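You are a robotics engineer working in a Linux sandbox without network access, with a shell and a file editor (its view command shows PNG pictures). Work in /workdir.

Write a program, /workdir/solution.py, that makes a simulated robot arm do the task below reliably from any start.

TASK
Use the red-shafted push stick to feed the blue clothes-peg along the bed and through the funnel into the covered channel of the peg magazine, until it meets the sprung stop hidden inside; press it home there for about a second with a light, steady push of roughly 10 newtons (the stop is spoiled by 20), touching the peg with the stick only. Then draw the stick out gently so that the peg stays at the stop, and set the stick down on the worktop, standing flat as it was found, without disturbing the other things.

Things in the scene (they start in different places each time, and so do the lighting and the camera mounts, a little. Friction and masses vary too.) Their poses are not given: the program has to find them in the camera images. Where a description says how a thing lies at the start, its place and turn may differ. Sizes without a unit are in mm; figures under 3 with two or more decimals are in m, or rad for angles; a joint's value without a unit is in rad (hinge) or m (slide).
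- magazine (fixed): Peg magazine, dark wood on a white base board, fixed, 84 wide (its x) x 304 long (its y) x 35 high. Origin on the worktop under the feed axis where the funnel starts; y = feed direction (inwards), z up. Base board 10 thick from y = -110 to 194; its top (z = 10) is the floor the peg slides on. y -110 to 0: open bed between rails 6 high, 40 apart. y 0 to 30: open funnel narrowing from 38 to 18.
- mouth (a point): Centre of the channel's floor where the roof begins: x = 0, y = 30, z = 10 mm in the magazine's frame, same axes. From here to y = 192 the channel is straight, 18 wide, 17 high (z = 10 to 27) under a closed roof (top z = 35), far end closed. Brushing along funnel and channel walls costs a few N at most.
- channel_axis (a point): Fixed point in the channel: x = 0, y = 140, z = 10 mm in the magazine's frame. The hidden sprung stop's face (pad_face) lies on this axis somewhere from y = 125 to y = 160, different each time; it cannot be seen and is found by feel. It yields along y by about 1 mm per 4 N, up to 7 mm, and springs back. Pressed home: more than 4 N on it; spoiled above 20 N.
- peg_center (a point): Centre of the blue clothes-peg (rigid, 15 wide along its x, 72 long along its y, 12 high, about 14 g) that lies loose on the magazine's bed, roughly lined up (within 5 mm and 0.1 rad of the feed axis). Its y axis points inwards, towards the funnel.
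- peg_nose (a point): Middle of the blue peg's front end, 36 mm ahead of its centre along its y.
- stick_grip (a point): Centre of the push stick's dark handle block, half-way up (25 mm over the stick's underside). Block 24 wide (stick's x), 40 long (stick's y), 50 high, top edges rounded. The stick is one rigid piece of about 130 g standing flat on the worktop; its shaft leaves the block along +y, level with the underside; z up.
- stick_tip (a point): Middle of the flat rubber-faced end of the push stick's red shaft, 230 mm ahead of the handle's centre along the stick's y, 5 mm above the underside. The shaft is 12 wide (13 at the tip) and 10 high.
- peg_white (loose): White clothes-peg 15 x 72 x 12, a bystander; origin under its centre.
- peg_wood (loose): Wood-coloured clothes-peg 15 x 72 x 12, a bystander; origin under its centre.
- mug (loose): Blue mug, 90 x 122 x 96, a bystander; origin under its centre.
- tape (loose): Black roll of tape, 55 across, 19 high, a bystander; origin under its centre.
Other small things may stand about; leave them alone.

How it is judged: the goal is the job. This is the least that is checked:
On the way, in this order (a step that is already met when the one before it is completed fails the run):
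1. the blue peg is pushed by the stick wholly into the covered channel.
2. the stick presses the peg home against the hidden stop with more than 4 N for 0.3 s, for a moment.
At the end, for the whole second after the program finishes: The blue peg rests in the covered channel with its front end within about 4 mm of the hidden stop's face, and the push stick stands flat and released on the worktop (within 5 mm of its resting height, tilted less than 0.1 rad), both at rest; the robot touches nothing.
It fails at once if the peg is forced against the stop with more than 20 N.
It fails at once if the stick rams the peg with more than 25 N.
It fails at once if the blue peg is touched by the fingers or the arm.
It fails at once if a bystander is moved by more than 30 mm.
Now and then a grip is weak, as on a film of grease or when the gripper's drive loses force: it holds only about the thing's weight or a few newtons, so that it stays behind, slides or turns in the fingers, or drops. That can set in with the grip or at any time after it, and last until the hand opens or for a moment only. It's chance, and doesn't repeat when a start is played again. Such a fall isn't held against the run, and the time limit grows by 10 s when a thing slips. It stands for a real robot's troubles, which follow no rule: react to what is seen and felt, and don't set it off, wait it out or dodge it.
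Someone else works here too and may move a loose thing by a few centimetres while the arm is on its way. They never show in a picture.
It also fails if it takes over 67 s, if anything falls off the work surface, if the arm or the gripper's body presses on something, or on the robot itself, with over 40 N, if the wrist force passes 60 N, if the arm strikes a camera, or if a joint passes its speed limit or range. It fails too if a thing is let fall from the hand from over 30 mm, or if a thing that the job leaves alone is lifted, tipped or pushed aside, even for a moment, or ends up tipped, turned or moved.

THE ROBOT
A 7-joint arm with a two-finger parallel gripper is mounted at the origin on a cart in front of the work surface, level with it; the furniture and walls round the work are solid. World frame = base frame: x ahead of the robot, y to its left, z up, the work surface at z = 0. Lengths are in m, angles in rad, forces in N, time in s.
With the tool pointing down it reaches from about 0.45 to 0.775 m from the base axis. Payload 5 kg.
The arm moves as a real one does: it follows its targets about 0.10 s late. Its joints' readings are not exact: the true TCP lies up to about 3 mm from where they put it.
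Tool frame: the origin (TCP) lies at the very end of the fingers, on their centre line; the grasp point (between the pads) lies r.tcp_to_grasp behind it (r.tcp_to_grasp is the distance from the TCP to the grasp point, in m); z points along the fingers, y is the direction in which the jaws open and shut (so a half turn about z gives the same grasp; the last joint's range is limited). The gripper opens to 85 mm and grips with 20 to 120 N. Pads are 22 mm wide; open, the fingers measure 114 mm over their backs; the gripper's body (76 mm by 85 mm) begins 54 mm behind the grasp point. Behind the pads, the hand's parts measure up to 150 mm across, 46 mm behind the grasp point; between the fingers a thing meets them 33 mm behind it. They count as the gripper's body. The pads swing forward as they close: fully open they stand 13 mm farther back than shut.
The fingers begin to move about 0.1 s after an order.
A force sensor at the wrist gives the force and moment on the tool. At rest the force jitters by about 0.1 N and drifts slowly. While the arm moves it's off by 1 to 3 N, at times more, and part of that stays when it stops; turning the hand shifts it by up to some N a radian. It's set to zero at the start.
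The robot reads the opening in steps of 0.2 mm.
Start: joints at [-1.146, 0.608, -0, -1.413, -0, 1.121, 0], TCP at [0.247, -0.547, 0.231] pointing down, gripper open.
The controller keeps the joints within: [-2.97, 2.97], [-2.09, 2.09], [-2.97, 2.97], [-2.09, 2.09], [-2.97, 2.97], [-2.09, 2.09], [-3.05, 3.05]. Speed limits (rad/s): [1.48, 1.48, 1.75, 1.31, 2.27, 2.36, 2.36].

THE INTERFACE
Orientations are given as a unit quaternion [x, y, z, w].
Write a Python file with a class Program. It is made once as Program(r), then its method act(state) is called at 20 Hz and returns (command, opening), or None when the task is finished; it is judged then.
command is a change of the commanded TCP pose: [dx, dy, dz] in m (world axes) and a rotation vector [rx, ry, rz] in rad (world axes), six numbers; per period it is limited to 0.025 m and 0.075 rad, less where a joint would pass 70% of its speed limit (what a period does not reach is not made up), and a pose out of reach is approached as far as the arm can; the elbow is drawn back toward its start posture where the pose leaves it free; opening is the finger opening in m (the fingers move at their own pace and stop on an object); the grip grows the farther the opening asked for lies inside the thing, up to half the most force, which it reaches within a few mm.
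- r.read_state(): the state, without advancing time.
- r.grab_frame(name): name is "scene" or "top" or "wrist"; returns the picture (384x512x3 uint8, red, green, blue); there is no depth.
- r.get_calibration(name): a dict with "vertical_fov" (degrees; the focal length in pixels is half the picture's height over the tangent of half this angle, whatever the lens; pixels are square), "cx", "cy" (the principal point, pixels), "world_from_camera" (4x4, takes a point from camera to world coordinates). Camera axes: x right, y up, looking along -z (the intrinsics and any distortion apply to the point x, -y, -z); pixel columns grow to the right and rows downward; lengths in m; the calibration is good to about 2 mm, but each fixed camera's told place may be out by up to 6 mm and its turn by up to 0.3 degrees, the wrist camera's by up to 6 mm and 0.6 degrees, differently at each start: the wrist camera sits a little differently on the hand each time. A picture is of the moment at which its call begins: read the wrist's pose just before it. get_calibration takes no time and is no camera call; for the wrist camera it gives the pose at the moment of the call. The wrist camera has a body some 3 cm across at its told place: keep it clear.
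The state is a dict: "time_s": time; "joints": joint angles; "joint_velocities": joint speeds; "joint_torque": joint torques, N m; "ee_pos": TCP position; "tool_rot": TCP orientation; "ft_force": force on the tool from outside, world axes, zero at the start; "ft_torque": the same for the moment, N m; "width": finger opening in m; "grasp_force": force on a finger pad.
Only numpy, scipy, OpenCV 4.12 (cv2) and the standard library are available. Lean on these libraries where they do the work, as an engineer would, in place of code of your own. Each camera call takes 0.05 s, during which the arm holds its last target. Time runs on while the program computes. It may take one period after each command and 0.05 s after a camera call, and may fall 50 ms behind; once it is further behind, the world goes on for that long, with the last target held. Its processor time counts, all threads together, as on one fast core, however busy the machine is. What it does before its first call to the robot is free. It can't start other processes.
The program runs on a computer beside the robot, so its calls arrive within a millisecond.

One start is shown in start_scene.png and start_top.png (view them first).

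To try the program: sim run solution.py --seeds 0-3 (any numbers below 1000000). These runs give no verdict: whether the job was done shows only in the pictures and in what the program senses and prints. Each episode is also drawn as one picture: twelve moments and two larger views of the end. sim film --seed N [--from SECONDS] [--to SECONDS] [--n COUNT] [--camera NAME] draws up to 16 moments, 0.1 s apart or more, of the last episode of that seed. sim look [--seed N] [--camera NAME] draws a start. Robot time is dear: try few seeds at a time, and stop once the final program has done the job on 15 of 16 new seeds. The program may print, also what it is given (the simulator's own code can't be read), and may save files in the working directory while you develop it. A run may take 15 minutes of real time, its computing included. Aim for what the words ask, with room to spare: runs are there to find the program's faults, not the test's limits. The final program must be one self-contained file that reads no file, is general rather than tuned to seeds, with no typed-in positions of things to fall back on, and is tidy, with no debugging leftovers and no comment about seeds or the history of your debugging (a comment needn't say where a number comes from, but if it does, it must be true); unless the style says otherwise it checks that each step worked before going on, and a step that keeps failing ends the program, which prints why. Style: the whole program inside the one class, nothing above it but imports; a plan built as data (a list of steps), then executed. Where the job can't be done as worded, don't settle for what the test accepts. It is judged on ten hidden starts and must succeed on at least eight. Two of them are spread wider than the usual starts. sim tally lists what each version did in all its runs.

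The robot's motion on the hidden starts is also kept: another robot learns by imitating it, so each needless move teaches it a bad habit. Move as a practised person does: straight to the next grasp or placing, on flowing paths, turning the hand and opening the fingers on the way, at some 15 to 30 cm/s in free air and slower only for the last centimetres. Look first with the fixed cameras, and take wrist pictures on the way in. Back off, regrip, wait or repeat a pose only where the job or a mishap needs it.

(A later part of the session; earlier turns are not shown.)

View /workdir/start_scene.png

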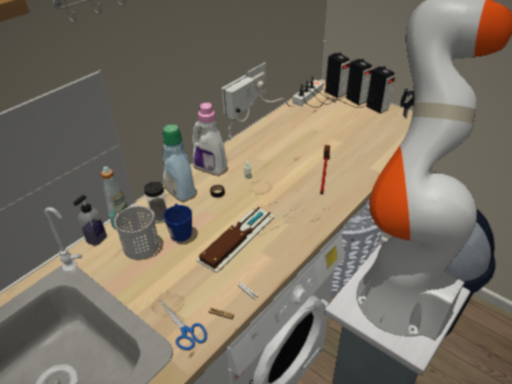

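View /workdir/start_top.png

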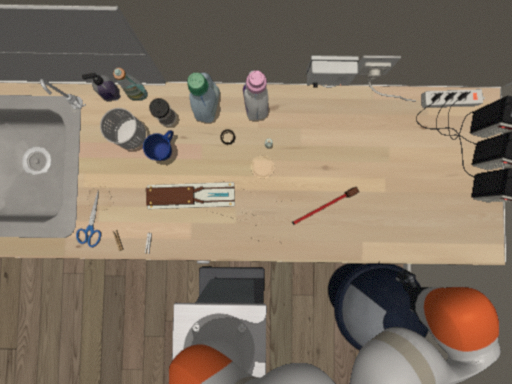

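```bash
cd /workdir; cat > an.py <<'E'
import cv2,numpy as np,pickle
from scipy.spatial.transform import Rotation as Rot
np.set_printoptions(precision=2,suppress=True,linewidth=200,floatmode='fixed')
log,pics,info=pickle.load(open('d/e0.pkl','rb'))
a=info['a'];o=info['o']; M=np.array([[a[1],-a[0],0],[a[0],a[1],0],[0,0,1]])
for i,(tag,q,st) in enumerate(log):
    if i%4 and not (tag=='close' and i%2==0) and not(tag=='seek' and -(M@st['ft_force'])[1]>2): continue
    R=Rot.from_quat(st['tool_rot']); e=(R*(Rot.from_euler('z',q[3])*Rot.from_euler('x',np.pi)).inv()).as_rotvec()
    print(f"{st['time_s']:5.2f} {tag:5}",(M@(st['ee_pos']-np.r_[o,0]))*1e3+[0,230,0],'err',M@(st['ee_pos']-q[:3])*1e3,M@e*1e3,'F',M@st['ft_force'],'T',M@st['ft_torque'],f"w{st['width']*1e3:.1f} g{st['grasp_force']:.1f}")
E
python3 an.py
```

```bash
cd /workdir; python3 -c "
import cv2,numpy as np,pickle
log,pics,info=pickle.load(open(f'd/e0.pkl','rb'))
T=[cv2.resize(p[2][160:260,135:335,::-1],None,fx=4,fy=4,interpolation=cv2.INTER_CUBIC) for p in pics if p[1]=='top'][1:]
S=[cv2.resize(p[2][180:280,170:370,::-1],None,fx=4,fy=4,interpolation=cv2.INTER_CUBIC) for p in pics if p[1]=='scene'][1:]
cv2.imwrite('m.png',np.hstack([np.vstack(T),np.vstack(S)]))
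"
```

View /workdir/m.png

```text
 0.00       [ -82.14 -447.13  231.32] err [0.00 0.00 0.00] [ 0.00 -0.00 -0.00] F [0.00 0.00 0.00] T [-0.00 -0.00 -0.01] w85.4 g0.0
 0.30 app   [ -80.81 -445.82  230.79] err [-2.17 -2.16  0.84] [ -0.07   0.02 -27.54] F [-0.76 -0.29  0.41] T [-0.03  0.01 -0.01] w85.1 g0.0
 0.50 app   [ -73.66 -438.75  227.99] err [-4.78 -4.75  1.85] [ -0.07   0.03 -61.50] F [-0.64 -0.20  0.70] T [-0.03  0.01  0.01] w85.1 g0.0
 0.70 app   [ -60.90 -426.14  223.01] err [-6.89 -6.85  2.68] [ -0.04   0.05 -89.26] F [-1.71 -0.67  0.30] T [-0.01  0.04 -0.01] w85.1 g0.0
 0.90 app   [ -43.66 -409.11  216.27] err [-8.51 -8.48  3.31] [  -0.03    0.08 -110.57] F [-1.29 -1.46 -0.31] T [-0.01  0.02 -0.02] w85.1 g0.0
 1.10 app   [ -23.08 -388.76  208.23] err [-9.64 -9.60  3.75] [  -0.03    0.11 -125.41] F [-0.46 -0.37 -0.35] T [-0.01  0.03 -0.00] w85.1 g0.0
 1.30 app   [  -0.31 -366.24  199.34] err [-10.27 -10.24   4.00] [  -0.03    0.12 -135.55] F [-2.38 -1.15 -0.39] T [-0.02  0.02  0.02] w85.1 g0.0
 1.50 app   [  23.52 -342.66  190.04] err [-10.41 -10.38   4.06] [  -0.03    0.11 -147.84] F [-0.34  0.97  0.00] T [-0.01  0.01  0.03] w85.1 g0.0
 1.70 app   [  47.28 -319.14  180.76] err [-10.06 -10.03   3.92] [  -0.03    0.11 -152.59] F [-0.52 -0.37 -0.22] T [-0.03  0.04  0.00] w85.1 g0.0
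 1.90 app   [  69.82 -296.82  171.96] err [-9.21 -9.18  3.60] [  -0.01    0.08 -142.71] F [ 0.36 -0.70  0.02] T [-0.02  0.01  0.02] w85.1 g0.0
 2.10 app   [  90.02 -276.81  164.07] err [-7.87 -7.83  3.08] [   0.02    0.04 -125.39] F [-0.64 -0.66  1.18] T [-0.03  0.03  0.02] w85.1 g0.0
 2.30 app   [ 106.72 -260.25  157.54] err [-6.04 -5.99  2.36] [   0.05    0.01 -101.60] F [-0.49  0.48  0.92] T [-0.02 -0.00  0.00] w85.1 g0.0
 2.50 app   [ 118.80 -248.26  152.81] err [-3.72 -3.66  1.44] [  0.07  -0.00 -71.37] F [-0.54 -1.00 -0.43] T [-0.01 -0.02  0.02] w85.1 g0.0
 2.70 app   [ 125.12 -241.98  150.33] err [-0.91 -0.84  0.33] [  0.09   0.00 -34.69] F [-0.07 -0.11 -0.71] T [-0.02 -0.01  0.02] w85.1 g0.0
 2.95 app   [ 126.21 -241.22  142.68] err [ 0.18 -0.08 10.28] [ -0.20  -0.53 -22.50] F [ 0.30 -0.76  1.89] T [-0.03 -0.00  0.00] w85.1 g0.0
 3.15 app   [ 126.07 -241.14  116.04] err [ 0.04 -0.00 10.84] [  0.06  -0.02 -22.39] F [ 0.11 -0.87 -1.07] T [-0.04  0.02  0.00] w85.1 g0.0
 3.40 app   [ 126.00 -241.10   99.44] err [-0.03  0.04  3.60] [  0.07   0.14 -22.34] F [-0.42 -1.39  1.27] T [-0.03  0.01  0.01] w85.1 g0.0
 3.60 app   [ 126.15 -241.18   84.19] err [ 0.12 -0.04 10.11] [ -0.08  -0.28 -22.40] F [-0.99 -0.88 -0.77] T [-0.03 -0.00  0.03] w85.1 g0.0
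 3.80 app   [ 125.93 -241.07   63.88] err [-0.10  0.06  3.88] [  0.18   0.30 -22.37] F [ 0.19 -1.27 -1.01] T [-0.03 -0.00  0.02] w85.1 g0.0
 4.05 app   [ 126.15 -241.20   55.26] err [ 0.12 -0.06  7.00] [ -0.12  -0.31 -22.40] F [-0.04 -1.14  1.25] T [-0.03  0.00  0.02] w85.1 g0.0
 4.25 app   [ 126.11 -241.16   35.39] err [ 0.08 -0.03 10.23] [ -0.02  -0.15 -22.40] F [-0.01 -1.92  0.77] T [-0.02  0.00  0.02] w85.1 g0.0
 4.45 app   [ 125.96 -241.09   14.42] err [-0.08  0.05  5.54] [  0.14   0.22 -22.38] F [ 0.05 -0.31 -1.61] T [-0.03  0.01  0.00] w85.1 g0.0
 4.65 app   [ 125.95 -241.09    8.06] err [-0.08  0.05  0.06] [  0.11   0.21 -22.37] F [-0.11 -0.85 -0.18] T [-0.03  0.01  0.00] w85.1 g0.0
 4.80 close [ 126.03 -241.12    8.00] err [-0.00  0.02 -0.00] [  0.01   0.02 -22.38] F [-0.18 -0.94 -0.07] T [-0.03  0.01  0.01] w85.1 g0.0
 4.90 close [ 126.03 -241.14    8.00] err [-0.01 -0.00 -0.00] [ -0.00   0.00 -22.38] F [-0.26 -0.91 -0.03] T [-0.05 -0.00  0.01] w79.5 g0.0
 5.00 close [ 126.03 -241.14    8.00] err [-0.00 -0.00 -0.00] [ -0.01  -0.00 -22.38] F [-0.41 -0.99  0.17] T [-0.01 -0.01  0.00] w65.8 g0.0
 5.10 close [ 126.03 -241.14    8.00] err [-0.00 -0.00 -0.00] [ -0.01  -0.00 -22.38] F [-0.28 -1.09 -0.03] T [-0.04  0.02  0.01] w51.2 g0.0
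 5.20 close [ 126.03 -241.13    8.00] err [-0.01  0.00 -0.00] [ -0.00   0.00 -22.38] F [-0.48 -1.02 -0.18] T [-0.05 -0.00  0.01] w35.6 g0.0
 5.30 close [ 126.20 -241.20    8.18] err [ 0.16 -0.06  0.18] [ -0.16  -0.34 -22.37] F [-0.36 -0.81  0.85] T [-0.04 -0.07  0.01] w23.4 g58.7
 5.40 close [ 126.17 -241.20    8.15] err [ 0.14 -0.06  0.15] [ -0.15  -0.32 -22.38] F [-0.34 -0.99  3.56] T [-0.03 -0.04  0.02] w23.4 g59.1
 5.50 close [ 126.17 -241.20    8.15] err [ 0.14 -0.07  0.15] [ -0.15  -0.32 -22.39] F [-0.37 -1.17  3.45] T [-0.02 -0.03  0.03] w23.4 g59.1
 5.60 close [ 126.17 -241.20    8.15] err [ 0.14 -0.06  0.15] [ -0.15  -0.31 -22.38] F [-0.34 -1.41  3.60] T [-0.02 -0.04  0.03] w23.4 g59.1
 5.70 close [ 126.17 -241.20    8.15] err [ 0.14 -0.06  0.15] [ -0.15  -0.31 -22.38] F [-0.50 -0.96  3.70] T [-0.01 -0.05  0.01] w23.4 g59.1
 5.80 close [ 126.16 -241.20    8.15] err [ 0.13 -0.06  0.15] [ -0.14  -0.30 -22.39] F [-0.36 -1.02  3.68] T [-0.02 -0.04  0.02] w23.4 g59.1
 5.90 close [ 126.16 -241.20    8.15] err [ 0.13 -0.06  0.15] [ -0.15  -0.30 -22.38] F [-0.33 -1.06  3.86] T [-0.02 -0.02  0.01] w23.4 g59.1
 6.15 lift  [ 125.91 -241.08   11.04] err [-0.12  0.05 -4.47] [  0.12   0.29 -22.37] F [-0.46 -1.01 -1.51] T [-0.05 -0.00  0.01] w23.4 g58.5
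 6.35 lift  [ 125.99 -241.13   22.98] err [-0.04  0.01 -5.46] [  0.02   0.11 -22.38] F [-0.55 -1.28 -0.40] T [-0.05 -0.01  0.01] w23.4 g58.5
 6.60 carry [ 126.07 -241.15   32.75] err [ 0.19 -0.15 -0.25] [ -0.09  -0.15 -22.15] F [-0.25 -1.28 -0.81] T [-0.08 -0.00  0.01] w23.4 g58.5
 6.80 carry [ 124.29 -239.57   32.93] err [ 1.79 -1.68 -0.07] [  0.02   0.06 -19.35] F [-0.12 -1.50 -1.13] T [-0.06 -0.01  0.01] w23.4 g58.5
 7.00 carry [ 118.69 -234.39   32.95] err [ 3.44 -3.18 -0.05] [ -0.00   0.03 -16.62] F [-0.09 -1.02 -0.82] T [-0.07 -0.00  0.01] w23.4 g58.5
 7.20 carry [ 109.63 -226.03   32.95] err [ 4.72 -4.36 -0.05] [  0.00   0.04 -14.46] F [-0.46 -1.28 -0.96] T [-0.06 -0.01  0.02] w23.4 g58.5
 7.40 carry [  97.91 -215.21   32.95] err [ 5.67 -5.22 -0.05] [  0.01   0.05 -12.85] F [-0.43 -0.80 -0.04] T [-0.07 -0.00  0.01] w23.4 g58.5
 7.60 carry [  84.30 -202.66   32.96] err [ 6.29 -5.78 -0.04] [  0.01   0.05 -11.82] F [-0.34 -0.84 -1.72] T [-0.07  0.01  0.01] w23.4 g58.5
 7.80 carry [  69.57 -189.09   32.96] err [ 6.56 -6.02 -0.04] [  0.02   0.05 -11.36] F [-0.03 -0.12 -0.92] T [-0.06  0.01  0.02] w23.4 g58.5
 8.00 carry [  54.51 -175.20   32.97] err [ 6.49 -5.95 -0.03] [  0.02   0.06 -11.46] F [-1.04 -1.53 -1.09] T [-0.05  0.01 -0.00] w23.4 g58.5
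 8.20 carry [  39.88 -161.72   32.97] err [ 6.08 -5.57 -0.03] [  0.03   0.07 -12.13] F [-1.32 -0.68 -0.89] T [-0.05  0.02  0.03] w23.4 g58.5
 8.40 carry [  26.46 -149.36   32.97] err [ 5.33 -4.89 -0.03] [  0.03   0.08 -13.37] F [-0.27 -1.40 -0.28] T [-0.05  0.03  0.01] w23.4 g58.5
 8.60 carry [  15.02 -138.83   32.97] err [ 4.24 -3.90 -0.03] [  0.04   0.09 -15.17] F [-0.11 -1.32 -1.60] T [-0.06  0.02  0.01] w23.4 g58.5
 8.80 carry [   6.34 -130.84   32.98] err [ 2.81 -2.59 -0.02] [  0.04   0.10 -17.54] F [-0.09 -0.59 -1.39] T [-0.05  0.02  0.01] w23.4 g58.5
 9.00 carry [   1.20 -126.11   32.98] err [ 1.05 -0.97 -0.02] [  0.05   0.12 -20.46] F [-0.57 -1.26 -0.75] T [-0.04  0.02  0.00] w23.4 g58.5
 9.20 carry [   0.03 -124.39   32.24] err [ 0.03 -1.55  1.72] [ -0.05  -0.03 -22.38] F [-0.22 -1.77 -1.03] T [-0.08  0.01  0.01] w23.4 g58.5
 9.40 carry [  -0.01 -119.61   26.78] err [-0.01 -2.45  2.79] [ -0.01   0.01 -22.42] F [-0.84 -1.20 -0.38] T [-0.05  0.01  0.01] w23.4 g58.5
 9.60 carry [  -0.07 -115.33   21.91] err [-0.07 -0.33  0.41] [  0.09   0.18 -22.27] F [ 0.20 -0.85 -0.87] T [-0.04  0.00  0.01] w23.4 g58.5
 9.80 carry [  -0.03 -114.99   21.48] err [-0.03  0.01 -0.02] [  0.01   0.07 -22.34] F [-0.38 -0.92 -1.28] T [-0.07  0.00  0.03] w23.4 g58.5
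10.15 feed  [  -0.03 -112.96   21.48] err [-0.03 -3.17 -0.02] [ -0.03   0.03 -22.58] F [-0.44 -0.95 -1.58] T [-0.09  0.01  0.01] w23.4 g58.5
10.35 feed  [  -0.02 -103.01   21.48] err [-0.02 -6.13 -0.02] [ -0.04   0.04 -22.52] F [-0.12 -2.14 -1.67] T [-0.09  0.01  0.01] w23.4 g58.5
10.55 feed  [ -0.01 -87.68  21.48] err [-0.01 -7.30 -0.02] [ -0.01   0.05 -22.43] F [ 0.24 -1.20 -0.59] T [-0.07  0.01  0.01] w23.4 g58.5
10.75 feed  [ -0.01 -71.09  21.48] err [-0.01 -6.70 -0.02] [  0.01   0.06 -22.35] F [-0.39 -1.85 -0.28] T [-0.06 -0.00  0.01] w23.4 g58.5
10.95 feed  [  0.01 -57.34  21.49] err [ 0.01 -4.31 -0.01] [  0.03   0.02 -22.26] F [ 0.42 -1.02 -1.29] T [-0.03  0.02  0.01] w23.4 g58.5
11.30 feed  [ -0.02 -49.99  21.48] err [-0.02 -0.27 -0.02] [ -0.01   0.05 -22.30] F [-0.43 -1.34 -1.07] T [-0.07  0.01  0.01] w23.4 g58.5
11.50 feed  [ -0.03 -47.08  21.48] err [-0.03 -3.14 -0.02] [ -0.03   0.03 -22.54] F [-0.45 -1.58 -2.31] T [-0.08  0.00  0.02] w23.4 g58.5
11.70 feed  [ -0.02 -38.10  21.48] err [-0.02 -5.08 -0.02] [ -0.03   0.05 -22.48] F [-0.57 -2.01 -0.80] T [-0.07  0.01  0.01] w23.4 g58.5
11.90 feed  [ -0.01 -25.77  21.48] err [-0.01 -5.64 -0.02] [ -0.01   0.05 -22.41] F [ 0.25 -1.46 -1.19] T [-0.06  0.01  0.01] w23.4 g58.5
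12.10 feed  [ -0.01 -13.26  21.48] err [-0.01 -4.82 -0.02] [  0.00   0.05 -22.33] F [-0.32 -0.95 -1.67] T [-0.06 -0.00  0.02] w23.4 g58.5
12.30 feed  [-0.02 -3.71 21.48] err [-0.02 -2.64 -0.02] [  0.02   0.06 -22.27] F [-0.76 -0.50 -1.33] T [-0.04  0.02  0.01] w23.4 g58.5
12.65 feed  [-0.03  0.12 21.48] err [-0.03 -0.73 -0.02] [ -0.03   0.06 -22.37] F [-0.26 -1.20 -0.87] T [-0.07 -0.00  0.01] w23.4 g58.5
12.85 feed  [-0.03  3.75 21.48] err [-0.03 -3.00 -0.02] [ -0.01   0.05 -22.56] F [-0.75 -1.40 -0.93] T [-0.09 -0.00 -0.01] w23.4 g58.5
13.05 feed  [-0.02 11.83 21.48] err [-0.02 -4.28 -0.02] [ -0.03   0.05 -22.45] F [-0.19 -1.62 -0.94] T [-0.07  0.00  0.01] w23.4 g58.5
13.25 feed  [-0.02 21.96 21.48] err [-0.02 -4.45 -0.02] [ -0.02   0.05 -22.38] F [-0.25 -0.88 -1.04] T [-0.05  0.01  0.01] w23.4 g58.5
13.45 feed  [-0.02 31.62 21.48] err [-0.02 -3.53 -0.02] [  0.00   0.05 -22.34] F [-0.78 -0.23 -0.21] T [-0.06  0.01  0.00] w23.4 g58.5
13.65 feed  [-0.24 38.22 21.44] err [-0.24 -1.56 -0.06] [ -0.07   0.57 -22.02] F [-2.42 -1.79 -1.31] T [-0.27  0.39  0.41] w23.4 g59.5
13.90 seek  [-0.25 39.95 21.43] err [-0.25 -0.05 -0.07] [ -0.09   0.60 -22.05] F [-2.24 -2.39 -0.93] T [-0.33  0.43  0.44] w23.4 g59.6
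13.95 seek  [-0.26 39.93 21.43] err [-0.26 -0.07 -0.07] [ -0.08   0.60 -22.12] F [-2.39 -2.29 -1.11] T [-0.34  0.42  0.43] w23.4 g59.6
14.00 seek  [-0.26 39.97 21.43] err [-0.26 -0.03 -0.07] [ -0.06   0.60 -22.07] F [-2.09 -2.13 -1.03] T [-0.30  0.42  0.43] w23.4 g59.6
14.05 seek  [-0.25 39.95 21.43] err [-0.25 -0.05 -0.07] [ -0.09   0.60 -22.07] F [-2.43 -2.15 -1.09] T [-0.29  0.42  0.43] w23.4 g59.6
14.10 seek  [-0.25 39.93 21.43] err [-0.25 -0.07 -0.07] [ -0.12   0.60 -22.11] F [-2.36 -2.26 -0.72] T [-0.32  0.41  0.42] w23.4 g59.6
14.15 seek  [-0.25 39.99 21.43] err [-0.25 -0.51 -0.07] [ -0.13   0.60 -22.06] F [-2.35 -2.08 -1.01] T [-0.33  0.42  0.42] w23.4 g59.6
14.20 seek  [-0.26 40.22 21.43] err [-0.26 -0.78 -0.07] [ -0.12   0.60 -22.09] F [-2.13 -2.24 -1.10] T [-0.32  0.43  0.43] w23.4 g59.6
14.25 seek  [-0.26 40.62 21.43] err [-0.26 -0.88 -0.07] [ -0.10   0.62 -22.14] F [-2.22 -2.40 -1.04] T [-0.31  0.41  0.42] w23.4 g59.6
14.35 seek  [-0.26 41.58 21.43] err [-0.26 -0.91 -0.07] [ -0.10   0.61 -22.09] F [-2.18 -2.33 -0.96] T [-0.31  0.41  0.43] w23.4 g59.6
14.40 seek  [-0.26 42.07 21.43] err [-0.26 -0.92 -0.07] [ -0.13   0.61 -22.02] F [-1.93 -2.56 -1.28] T [-0.31  0.43  0.42] w23.4 g59.6
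14.45 seek  [-0.26 42.57 21.43] err [-0.26 -0.90 -0.07] [ -0.11   0.60 -22.06] F [-2.22 -2.20 -1.22] T [-0.29  0.38  0.39] w23.4 g59.5
14.60 seek  [-0.21 44.08 21.44] err [-0.21 -0.89 -0.06] [ -0.07   0.49 -22.12] F [-1.94 -1.34 -0.97] T [-0.18  0.34  0.34] w23.4 g59.3
14.80 seek  [-0.21 46.10 21.44] err [-0.21 -0.88 -0.06] [ -0.05   0.50 -22.09] F [-2.00 -1.84 -1.06] T [-0.20  0.35  0.35] w23.4 g59.3
14.90 seek  [-0.22 47.05 21.44] err [-0.22 -0.92 -0.06] [ -0.10   0.51 -22.15] F [-2.22 -2.08 -1.28] T [-0.19  0.36  0.36] w23.4 g59.3
15.00 seek  [-0.21 48.08 21.44] err [-0.21 -0.90 -0.06] [ -0.08   0.50 -22.12] F [-2.03 -1.89 -1.32] T [-0.18  0.33  0.35] w23.4 g59.3
15.20 seek  [-0.21 50.08 21.44] err [-0.21 -0.89 -0.06] [ -0.07   0.50 -22.11] F [-2.01 -1.98 -1.08] T [-0.19  0.35  0.34] w23.4 g59.3
15.35 seek  [-0.22 51.59 21.44] err [-0.22 -0.89 -0.06] [ -0.07   0.52 -22.10] F [-1.78 -2.07 -1.13] T [-0.19  0.37  0.36] w23.4 g59.3
15.40 seek  [-0.22 52.08 21.44] err [-0.22 -0.89 -0.06] [ -0.08   0.52 -22.12] F [-1.94 -1.87 -0.87] T [-0.20  0.36  0.35] w23.4 g59.3
15.50 seek  [-0.22 53.08 21.44] err [-0.22 -0.89 -0.06] [ -0.08   0.53 -22.10] F [-1.74 -2.04 -0.95] T [-0.20  0.38  0.37] w23.4 g59.3
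15.55 seek  [-0.22 53.58 21.44] err [-0.22 -0.89 -0.06] [ -0.08   0.52 -22.11] F [-1.97 -2.28 -1.38] T [-0.22  0.37  0.37] w23.4 g59.3
15.60 seek  [-0.22 54.09 21.44] err [-0.22 -0.89 -0.06] [ -0.07   0.53 -22.10] F [-1.68 -2.27 -0.86] T [-0.19  0.36  0.36] w23.4 g59.3
15.65 seek  [-0.23 54.59 21.44] err [-0.23 -0.88 -0.06] [ -0.07   0.53 -22.09] F [-1.42 -2.25 -1.23] T [-0.21  0.37  0.36] w23.4 g59.4
15.80 seek  [-0.23 56.09 21.44] err [-0.23 -0.89 -0.06] [ -0.07   0.53 -22.09] F [-1.95 -1.52 -1.13] T [-0.22  0.38  0.35] w23.4 g59.4
16.00 seek  [-0.23 58.07 21.44] err [-0.23 -0.90 -0.06] [ -0.09   0.53 -22.10] F [-1.94 -1.66 -0.86] T [-0.20  0.38  0.36] w23.4 g59.4
16.20 seek  [-0.23 60.07 21.43] err [-0.23 -0.90 -0.07] [ -0.09   0.55 -22.10] F [-1.96 -2.00 -1.48] T [-0.21  0.37  0.36] w23.4 g59.4
16.30 seek  [-0.23 61.07 21.44] err [-0.23 -0.90 -0.06] [ -0.09   0.55 -22.11] F [-1.80 -2.08 -1.25] T [-0.22  0.37  0.36] w23.4 g59.4
16.40 seek  [-0.24 62.07 21.43] err [-0.24 -0.90 -0.07] [ -0.09   0.56 -22.10] F [-2.51 -2.22 -0.96] T [-0.21  0.37  0.37] w23.4 g59.4
16.45 seek  [-0.24 62.57 21.43] err [-0.24 -0.90 -0.07] [ -0.09   0.56 -22.10] F [-2.46 -2.08 -1.14] T [-0.22  0.39  0.37] w23.4 g59.4
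16.60 seek  [-0.24 64.07 21.43] err [-0.24 -0.90 -0.07] [ -0.10   0.56 -22.09] F [-2.12 -2.03 -0.90] T [-0.22  0.36  0.37] w23.4 g59.4
16.80 seek  [-0.24 66.07 21.44] err [-0.24 -0.90 -0.06] [ -0.10   0.56 -22.08] F [-1.91 -1.63 -0.92] T [-0.23  0.39  0.37] w23.4 g59.4
16.95 seek  [-0.25 67.59 21.43] err [-0.25 -0.88 -0.07] [ -0.08   0.59 -22.06] F [-1.92 -2.09 -1.06] T [-0.23  0.39  0.39] w23.4 g59.4
17.00 seek  [-0.24 68.08 21.43] err [-0.24 -0.89 -0.07] [ -0.09   0.58 -22.07] F [-2.11 -2.06 -1.01] T [-0.24  0.40  0.39] w23.4 g59.5
17.05 seek  [-0.24 68.56 21.43] err [-0.24 -0.91 -0.07] [ -0.11   0.58 -22.08] F [-1.85 -2.21 -0.88] T [-0.24  0.40  0.40] w23.4 g59.5
17.20 seek  [-0.24 70.05 21.43] err [-0.24 -0.92 -0.07] [ -0.12   0.57 -22.11] F [-1.79 -2.13 -1.05] T [-0.23  0.38  0.37] w23.4 g59.4
17.30 seek  [-0.24 71.07 21.43] err [-0.24 -0.91 -0.07] [ -0.11   0.56 -22.09] F [-2.49 -2.06 -1.11] T [-0.22  0.39  0.37] w23.4 g59.4
17.40 seek  [-0.24 72.06 21.43] err [-0.24 -0.91 -0.07] [ -0.11   0.58 -22.09] F [-2.44 -2.07 -1.05] T [-0.23  0.38  0.39] w23.4 g59.4
17.60 seek  [-0.25 74.06 21.43] err [-0.25 -0.91 -0.07] [ -0.11   0.58 -22.09] F [-2.19 -2.03 -1.68] T [-0.25  0.40  0.39] w23.4 g59.5
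17.70 seek  [-0.25 75.06 21.43] err [-0.25 -0.91 -0.07] [ -0.12   0.59 -22.08] F [-2.52 -2.09 -1.28] T [-0.24  0.40  0.39] w23.4 g59.5
17.75 seek  [-0.25 75.56 21.43] err [-0.25 -0.91 -0.07] [ -0.12   0.58 -22.08] F [-2.30 -2.01 -1.34] T [-0.24  0.40  0.38] w23.4 g59.5
17.80 seek  [-0.25 76.06 21.43] err [-0.25 -0.91 -0.07] [ -0.12   0.58 -22.08] F [-2.16 -1.74 -0.87] T [-0.24  0.40  0.40] w23.4 g59.5
18.00 seek  [-0.25 78.05 21.43] err [-0.25 -0.92 -0.07] [ -0.14   0.59 -22.05] F [-2.42 -1.60 -1.09] T [-0.24  0.41  0.39] w23.4 g59.5
18.10 seek  [-0.25 79.06 21.43] err [-0.25 -0.91 -0.07] [ -0.12   0.59 -22.07] F [-2.27 -2.13 -1.09] T [-0.25  0.41  0.40] w23.4 g59.5
18.15 seek  [-0.26 79.56 21.43] err [-0.26 -0.91 -0.07] [ -0.12   0.60 -22.07] F [-2.31 -2.04 -1.11] T [-0.25  0.40  0.39] w23.4 g59.5
18.20 seek  [-0.25 80.06 21.43] err [-0.25 -0.91 -0.07] [ -0.13   0.60 -22.07] F [-2.28 -2.27 -1.45] T [-0.25  0.41  0.41] w23.4 g59.5
18.25 seek  [-0.26 80.56 21.43] err [-0.26 -0.91 -0.07] [ -0.13   0.61 -22.07] F [-2.60 -2.41 -1.07] T [-0.26  0.40  0.40] w23.4 g59.5
18.30 seek  [-0.25 81.05 21.43] err [-0.25 -0.91 -0.07] [ -0.13   0.60 -22.08] F [-1.68 -2.02 -0.92] T [-0.25  0.42  0.40] w23.4 g59.5
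18.35 seek  [-0.25 81.55 21.43] err [-0.25 -0.91 -0.07] [ -0.13   0.60 -22.07] F [-2.01 -2.01 -0.92] T [-0.26  0.40  0.40] w23.4 g59.5
18.40 seek  [-0.26 82.05 21.43] err [-0.26 -0.91 -0.07] [ -0.13   0.60 -22.08] F [-2.05 -1.86 -0.99] T [-0.24  0.42  0.41] w23.4 g59.5
18.45 seek  [-0.26 82.55 21.43] err [-0.26 -0.92 -0.07] [ -0.13   0.61 -22.09] F [-2.52 -2.17 -1.00] T [-0.25  0.40  0.40] w23.4 g59.5
18.50 seek  [-0.25 83.05 21.43] err [-0.25 -0.91 -0.07] [ -0.12   0.60 -22.08] F [-2.30 -2.35 -1.09] T [-0.26  0.41  0.40] w23.4 g59.5
18.60 seek  [-0.26 84.04 21.43] err [-0.26 -0.92 -0.07] [ -0.13   0.61 -22.07] F [-2.80 -1.85 -0.79] T [-0.25  0.41  0.41] w23.4 g59.5
18.70 seek  [-0.26 85.04 21.43] err [-0.26 -0.92 -0.07] [ -0.14   0.61 -22.07] F [-1.92 -2.04 -1.16] T [-0.25  0.43  0.41] w23.4 g59.5
18.75 seek  [-0.26 85.54 21.43] err [-0.26 -0.92 -0.07] [ -0.14   0.62 -22.07] F [-2.19 -2.12 -0.83] T [-0.26  0.42  0.42] w23.4 g59.5
18.80 seek  [-0.26 86.04 21.43] err [-0.26 -0.92 -0.07] [ -0.13   0.62 -22.06] F [-2.39 -1.64 -1.19] T [-0.26  0.41  0.40] w23.4 g59.5
19.00 seek  [-0.26 88.04 21.43] err [-0.26 -0.92 -0.07] [ -0.14   0.62 -22.07] F [-2.30 -2.69 -1.12] T [-0.26  0.43  0.40] w23.4 g59.5
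19.05 seek  [-0.26 88.53 21.43] err [-0.26 -0.91 -0.07] [ -0.15   0.62 -22.07] F [-2.09 -2.27 -0.99] T [-0.27  0.42  0.41] w23.4 g59.5
19.10 seek  [-0.27 89.02 21.43] err [-0.27 -0.91 -0.07] [ -0.15   0.63 -22.07] F [-2.09 -2.19 -1.06] T [-0.27  0.41  0.41] w23.4 g59.5
19.15 seek  [-0.27 89.52 21.43] err [-0.27 -0.92 -0.07] [ -0.15   0.63 -22.06] F [-2.14 -2.32 -0.90] T [-0.25  0.43  0.40] w23.4 g59.5
19.20 seek  [-0.27 90.02 21.43] err [-0.27 -0.92 -0.07] [ -0.14   0.63 -22.06] F [-2.32 -2.26 -0.80] T [-0.28  0.42  0.41] w23.4 g59.6
19.25 seek  [-0.27 90.51 21.43] err [-0.27 -0.92 -0.07] [ -0.15   0.64 -22.06] F [-2.72 -2.08 -0.99] T [-0.26  0.44  0.40] w23.4 g59.6
19.30 seek  [-0.26 91.01 21.43] err [-0.26 -0.92 -0.07] [ -0.15   0.63 -22.06] F [-2.70 -2.14 -1.00] T [-0.26  0.43  0.42] w23.4 g59.6
19.35 seek  [-0.27 91.51 21.43] err [-0.27 -0.92 -0.07] [ -0.14   0.63 -22.06] F [-2.26 -2.21 -1.51] T [-0.26  0.44  0.41] w23.4 g59.6
19.40 seek  [-0.27 92.01 21.43] err [-0.27 -0.92 -0.07] [ -0.15   0.63 -22.06] F [-2.40 -2.45 -1.49] T [-0.26  0.43  0.41] w23.4 g59.6
19.45 seek  [-0.27 92.50 21.43] err [-0.27 -0.92 -0.07] [ -0.16   0.63 -22.07] F [-2.70 -2.98 -0.88] T [-0.48  0.43  0.43] w23.4 g59.6
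19.50 seek  [-0.27 92.93 21.43] err [-0.27 -0.96 -0.07] [ -0.24   0.66 -22.13] F [-2.37 -4.65 -0.65] T [-0.77  0.42  0.41] w23.4 g59.6
19.55 seek  [-0.28 93.31 21.42] err [-0.28 -0.95 -0.08] [ -0.32   0.70 -22.22] F [-2.30 -6.26 -0.87] T [-1.04  0.44  0.42] w23.4 g59.7
19.60 seek  [-0.28 93.66 21.42] err [-0.28 -0.91 -0.08] [ -0.41   0.72 -22.29] F [-2.08 -7.12 -0.40] T [-1.27  0.45  0.43] w23.4 g59.7
19.65 seek  [-0.29 93.95 21.42] err [-0.29 -0.88 -0.08] [ -0.49   0.74 -22.36] F [-2.34 -8.21 -0.00] T [-1.47  0.45  0.43] w23.4 g59.8
19.70 seek  [-0.30 94.19 21.42] err [-0.30 -0.84 -0.08] [ -0.54   0.77 -22.41] F [-2.21 -9.24 -0.40] T [-1.63  0.45  0.45] w23.4 g59.8
19.75 seek  [-0.30 94.40 21.42] err [-0.30 -0.78 -0.08] [ -0.57   0.79 -22.45] F [ -2.51 -10.08   0.16] T [-1.77  0.46  0.45] w23.4 g59.8
19.80 seek  [-0.31 94.56 21.42] err [-0.31 -0.73 -0.08] [ -0.60   0.81 -22.47] F [ -2.52 -10.03   0.30] T [-1.84  0.48  0.46] w23.4 g59.9
19.85 seek  [-0.31 94.67 21.42] err [-0.31 -0.73 -0.08] [ -0.64   0.82 -22.50] F [ -2.56 -10.86   0.23] T [-1.90  0.48  0.47] w23.4 g59.9
19.90 seek  [-0.31 94.76 21.42] err [-0.31 -0.71 -0.08] [ -0.68   0.83 -22.54] F [ -2.82 -11.11   0.37] T [-1.97  0.47  0.48] w23.4 g59.9
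19.95 seek  [-0.32 94.83 21.41] err [-0.32 -0.70 -0.09] [ -0.70   0.85 -22.57] F [ -2.55 -11.50   0.62] T [-2.00  0.48  0.47] w23.4 g59.9
20.00 seek  [-0.31 94.88 21.42] err [-0.31 -0.68 -0.08] [ -0.72   0.84 -22.59] F [ -2.39 -11.45   0.51] T [-2.04  0.48  0.49] w23.4 g59.9
20.05 seek  [-0.31 94.92 21.42] err [-0.31 -0.68 -0.08] [ -0.73   0.85 -22.61] F [ -2.58 -11.81   0.28] T [-2.07  0.48  0.48] w23.4 g59.9
20.10 seek  [-0.32 94.95 21.42] err [-0.32 -0.68 -0.08] [ -0.75   0.85 -22.62] F [ -2.53 -11.94   0.62] T [-2.10  0.49  0.47] w23.4 g59.9
20.20 press [-0.31 94.97 21.42] err [-0.31 -0.66 -0.08] [ -0.77   0.83 -22.69] F [ -2.20 -12.19   0.68] T [-2.16  0.45  0.46] w23.4 g59.9
20.40 press [-0.30 94.98 21.42] err [-0.30 -0.65 -0.08] [ -0.77   0.82 -22.69] F [ -2.46 -12.37   0.47] T [-2.21  0.45  0.45] w23.4 g59.9
20.60 press [-0.30 94.98 21.42] err [-0.30 -0.65 -0.08] [ -0.77   0.82 -22.69] F [ -2.14 -12.38   0.64] T [-2.20  0.44  0.44] w23.4 g59.9
20.80 press [-0.30 94.98 21.42] err [-0.30 -0.65 -0.08] [ -0.77   0.82 -22.70] F [ -2.14 -12.37   0.54] T [-2.21  0.44  0.45] w23.4 g59.9
21.00 press [-0.30 94.98 21.42] err [-0.30 -0.65 -0.08] [ -0.78   0.82 -22.69] F [ -2.41 -12.42   0.62] T [-2.20  0.45  0.45] w23.4 g59.9
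21.35 out   [-0.29 94.87 21.42] err [-0.29  0.29 -0.08] [ -0.69   0.77 -22.58] F [-2.24 -9.18  0.20] T [-1.61  0.44  0.45] w23.4 g59.8
21.55 out   [-0.23 90.81 21.44] err [-0.23  4.14 -0.06] [ -0.01   0.53 -21.87] F [-3.22  0.83 -0.94] T [0.16 0.37 0.36] w23.4 g59.4
21.75 out   [-0.21 79.08 21.44] err [-0.21  6.92 -0.06] [  0.02   0.51 -21.86] F [-2.24  1.32 -1.14] T [0.14 0.35 0.35] w23.4 g59.3
21.95 out   [-0.18 61.51 21.44] err [-0.18  9.05 -0.06] [  0.02   0.48 -21.92] F [-1.67  0.61 -0.69] T [0.12 0.34 0.31] w23.4 g59.3
22.15 out   [-0.15 39.71 21.44] err [-0.15 10.75 -0.06] [  0.21   0.45 -21.78] F [-2.15 -1.70 -1.94] T [0.03 0.39 0.39] w23.4 g59.5
22.35 out   [ 0.02 14.47 21.48] err [ 0.02 11.45 -0.02] [  0.00   0.07 -22.32] F [-1.05  0.23 -1.67] T [-0.05 -0.00  0.00] w23.4 g58.5
22.55 out   [  0.03 -12.18  21.48] err [ 0.03 11.77 -0.02] [  0.00   0.06 -22.37] F [-0.72 -1.16 -1.96] T [-0.05  0.00  0.01] w23.4 g58.5
22.75 out   [  0.03 -39.08  21.48] err [ 0.03 11.50 -0.02] [ -0.00   0.06 -22.39] F [-0.97 -0.80 -0.36] T [-0.06  0.01  0.03] w23.4 g58.5
22.95 out   [  0.02 -64.85  21.48] err [ 0.02 10.62 -0.02] [ -0.01   0.06 -22.42] F [-1.77 -0.47 -1.29] T [-0.07  0.01  0.01] w23.4 g58.5
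23.15 out   [  0.01 -88.12  21.48] err [ 0.01  9.13 -0.02] [ -0.02   0.05 -22.45] F [-0.69 -0.49 -0.80] T [-0.07  0.01  0.00] w23.4 g58.5
23.35 out   [  -0.01 -107.49   21.48] err [-0.01  7.03 -0.02] [ -0.03   0.04 -22.49] F [-0.14 -0.72 -1.11] T [-0.07  0.00  0.01] w23.4 g58.5
23.55 out   [  -0.02 -121.56   21.47] err [-0.02  4.34 -0.03] [ -0.03   0.04 -22.51] F [ 0.11 -0.84 -1.14] T [-0.08 -0.00  0.03] w23.4 g58.5
23.75 out   [  -0.05 -129.00   21.48] err [-0.05  1.00 -0.02] [ -0.06   0.05 -22.67] F [-0.88 -1.25 -1.01] T [-0.08 -0.01  0.01] w23.4 g58.5
23.95 down  [  -0.00 -129.97   20.92] err [-0.00  0.03  0.82] [ -0.02   0.00 -22.37] F [ 0.20 -0.88 -1.09] T [-0.06  0.02  0.01] w23.4 g58.5
24.15 down  [  -0.02 -130.00   18.29] err [-0.02  0.00  1.55] [ -0.00   0.02 -22.38] F [-0.47 -0.84 -0.63] T [-0.03  0.01  0.01] w23.4 g58.5
24.35 down  [  -0.03 -129.99   14.46] err [-0.03  0.01  1.71] [  0.01   0.05 -22.38] F [-0.37 -1.03 -0.63] T [-0.06  0.01 -0.00] w23.4 g58.5
24.55 down  [  -0.03 -129.99   10.72] err [-0.03  0.01  1.31] [  0.02   0.07 -22.38] F [-0.13 -1.05 -1.00] T [-0.04  0.01  0.01] w23.4 g58.5
24.75 down  [  -0.05 -129.98    8.35] err [-0.05  0.02  0.35] [  0.03   0.10 -22.38] F [-0.74 -1.10 -1.33] T [-0.06  0.02  0.02] w23.4 g58.5
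24.95 down  [  -0.04 -129.99    7.98] err [-0.04  0.01 -0.02] [  0.01   0.07 -22.37] F [-0.34 -1.06 -0.89] T [-0.02  0.02  0.01] w23.4 g58.6
25.20 open  [  -0.02 -129.99    7.99] err [-0.02  0.01 -0.01] [ -0.00   0.02 -22.38] F [-0.45 -0.87  0.22] T [-0.04  0.03  0.01] w29.3 g0.0
25.40 open  [  -0.00 -130.00    8.00] err [-0.00 -0.00 -0.00] [ -0.01  -0.01 -22.38] F [-0.49 -1.07  0.26] T [-0.03  0.02  0.02] w58.7 g0.0
25.60 open  [  -0.01 -130.00    8.00] err [-0.01  0.00 -0.00] [ -0.01   0.00 -22.38] F [-0.56 -1.05  0.10] T [-0.02  0.04  0.01] w59.9 g0.0
25.80 open  [  -0.00 -130.00    8.00] err [-0.00  0.00  0.00] [ -0.01  -0.01 -22.38] F [-0.75 -1.00  0.06] T [-0.02  0.01 -0.00] w59.9 g0.0
26.00 open  [  -0.15 -129.94   11.15] err [-0.15  0.06 -7.66] [  0.18   0.39 -22.41] F [-0.93 -1.17 -1.53] T [-0.03  0.03  0.00] w59.9 g0.0
26.20 open  [  -0.05 -129.98   37.03] err [ -0.05   0.02 -15.58] [  0.12   0.35 -22.37] F [-0.92 -1.85 -1.95] T [-0.03  0.02  0.01] w59.9 g0.0
26.40 open  [   0.15 -130.06   71.40] err [  0.15  -0.06 -11.50] [ -0.09  -0.20 -22.39] F [ 1.28 -2.25  1.35] T [-0.02  0.01  0.01] w59.9 g0.0
```

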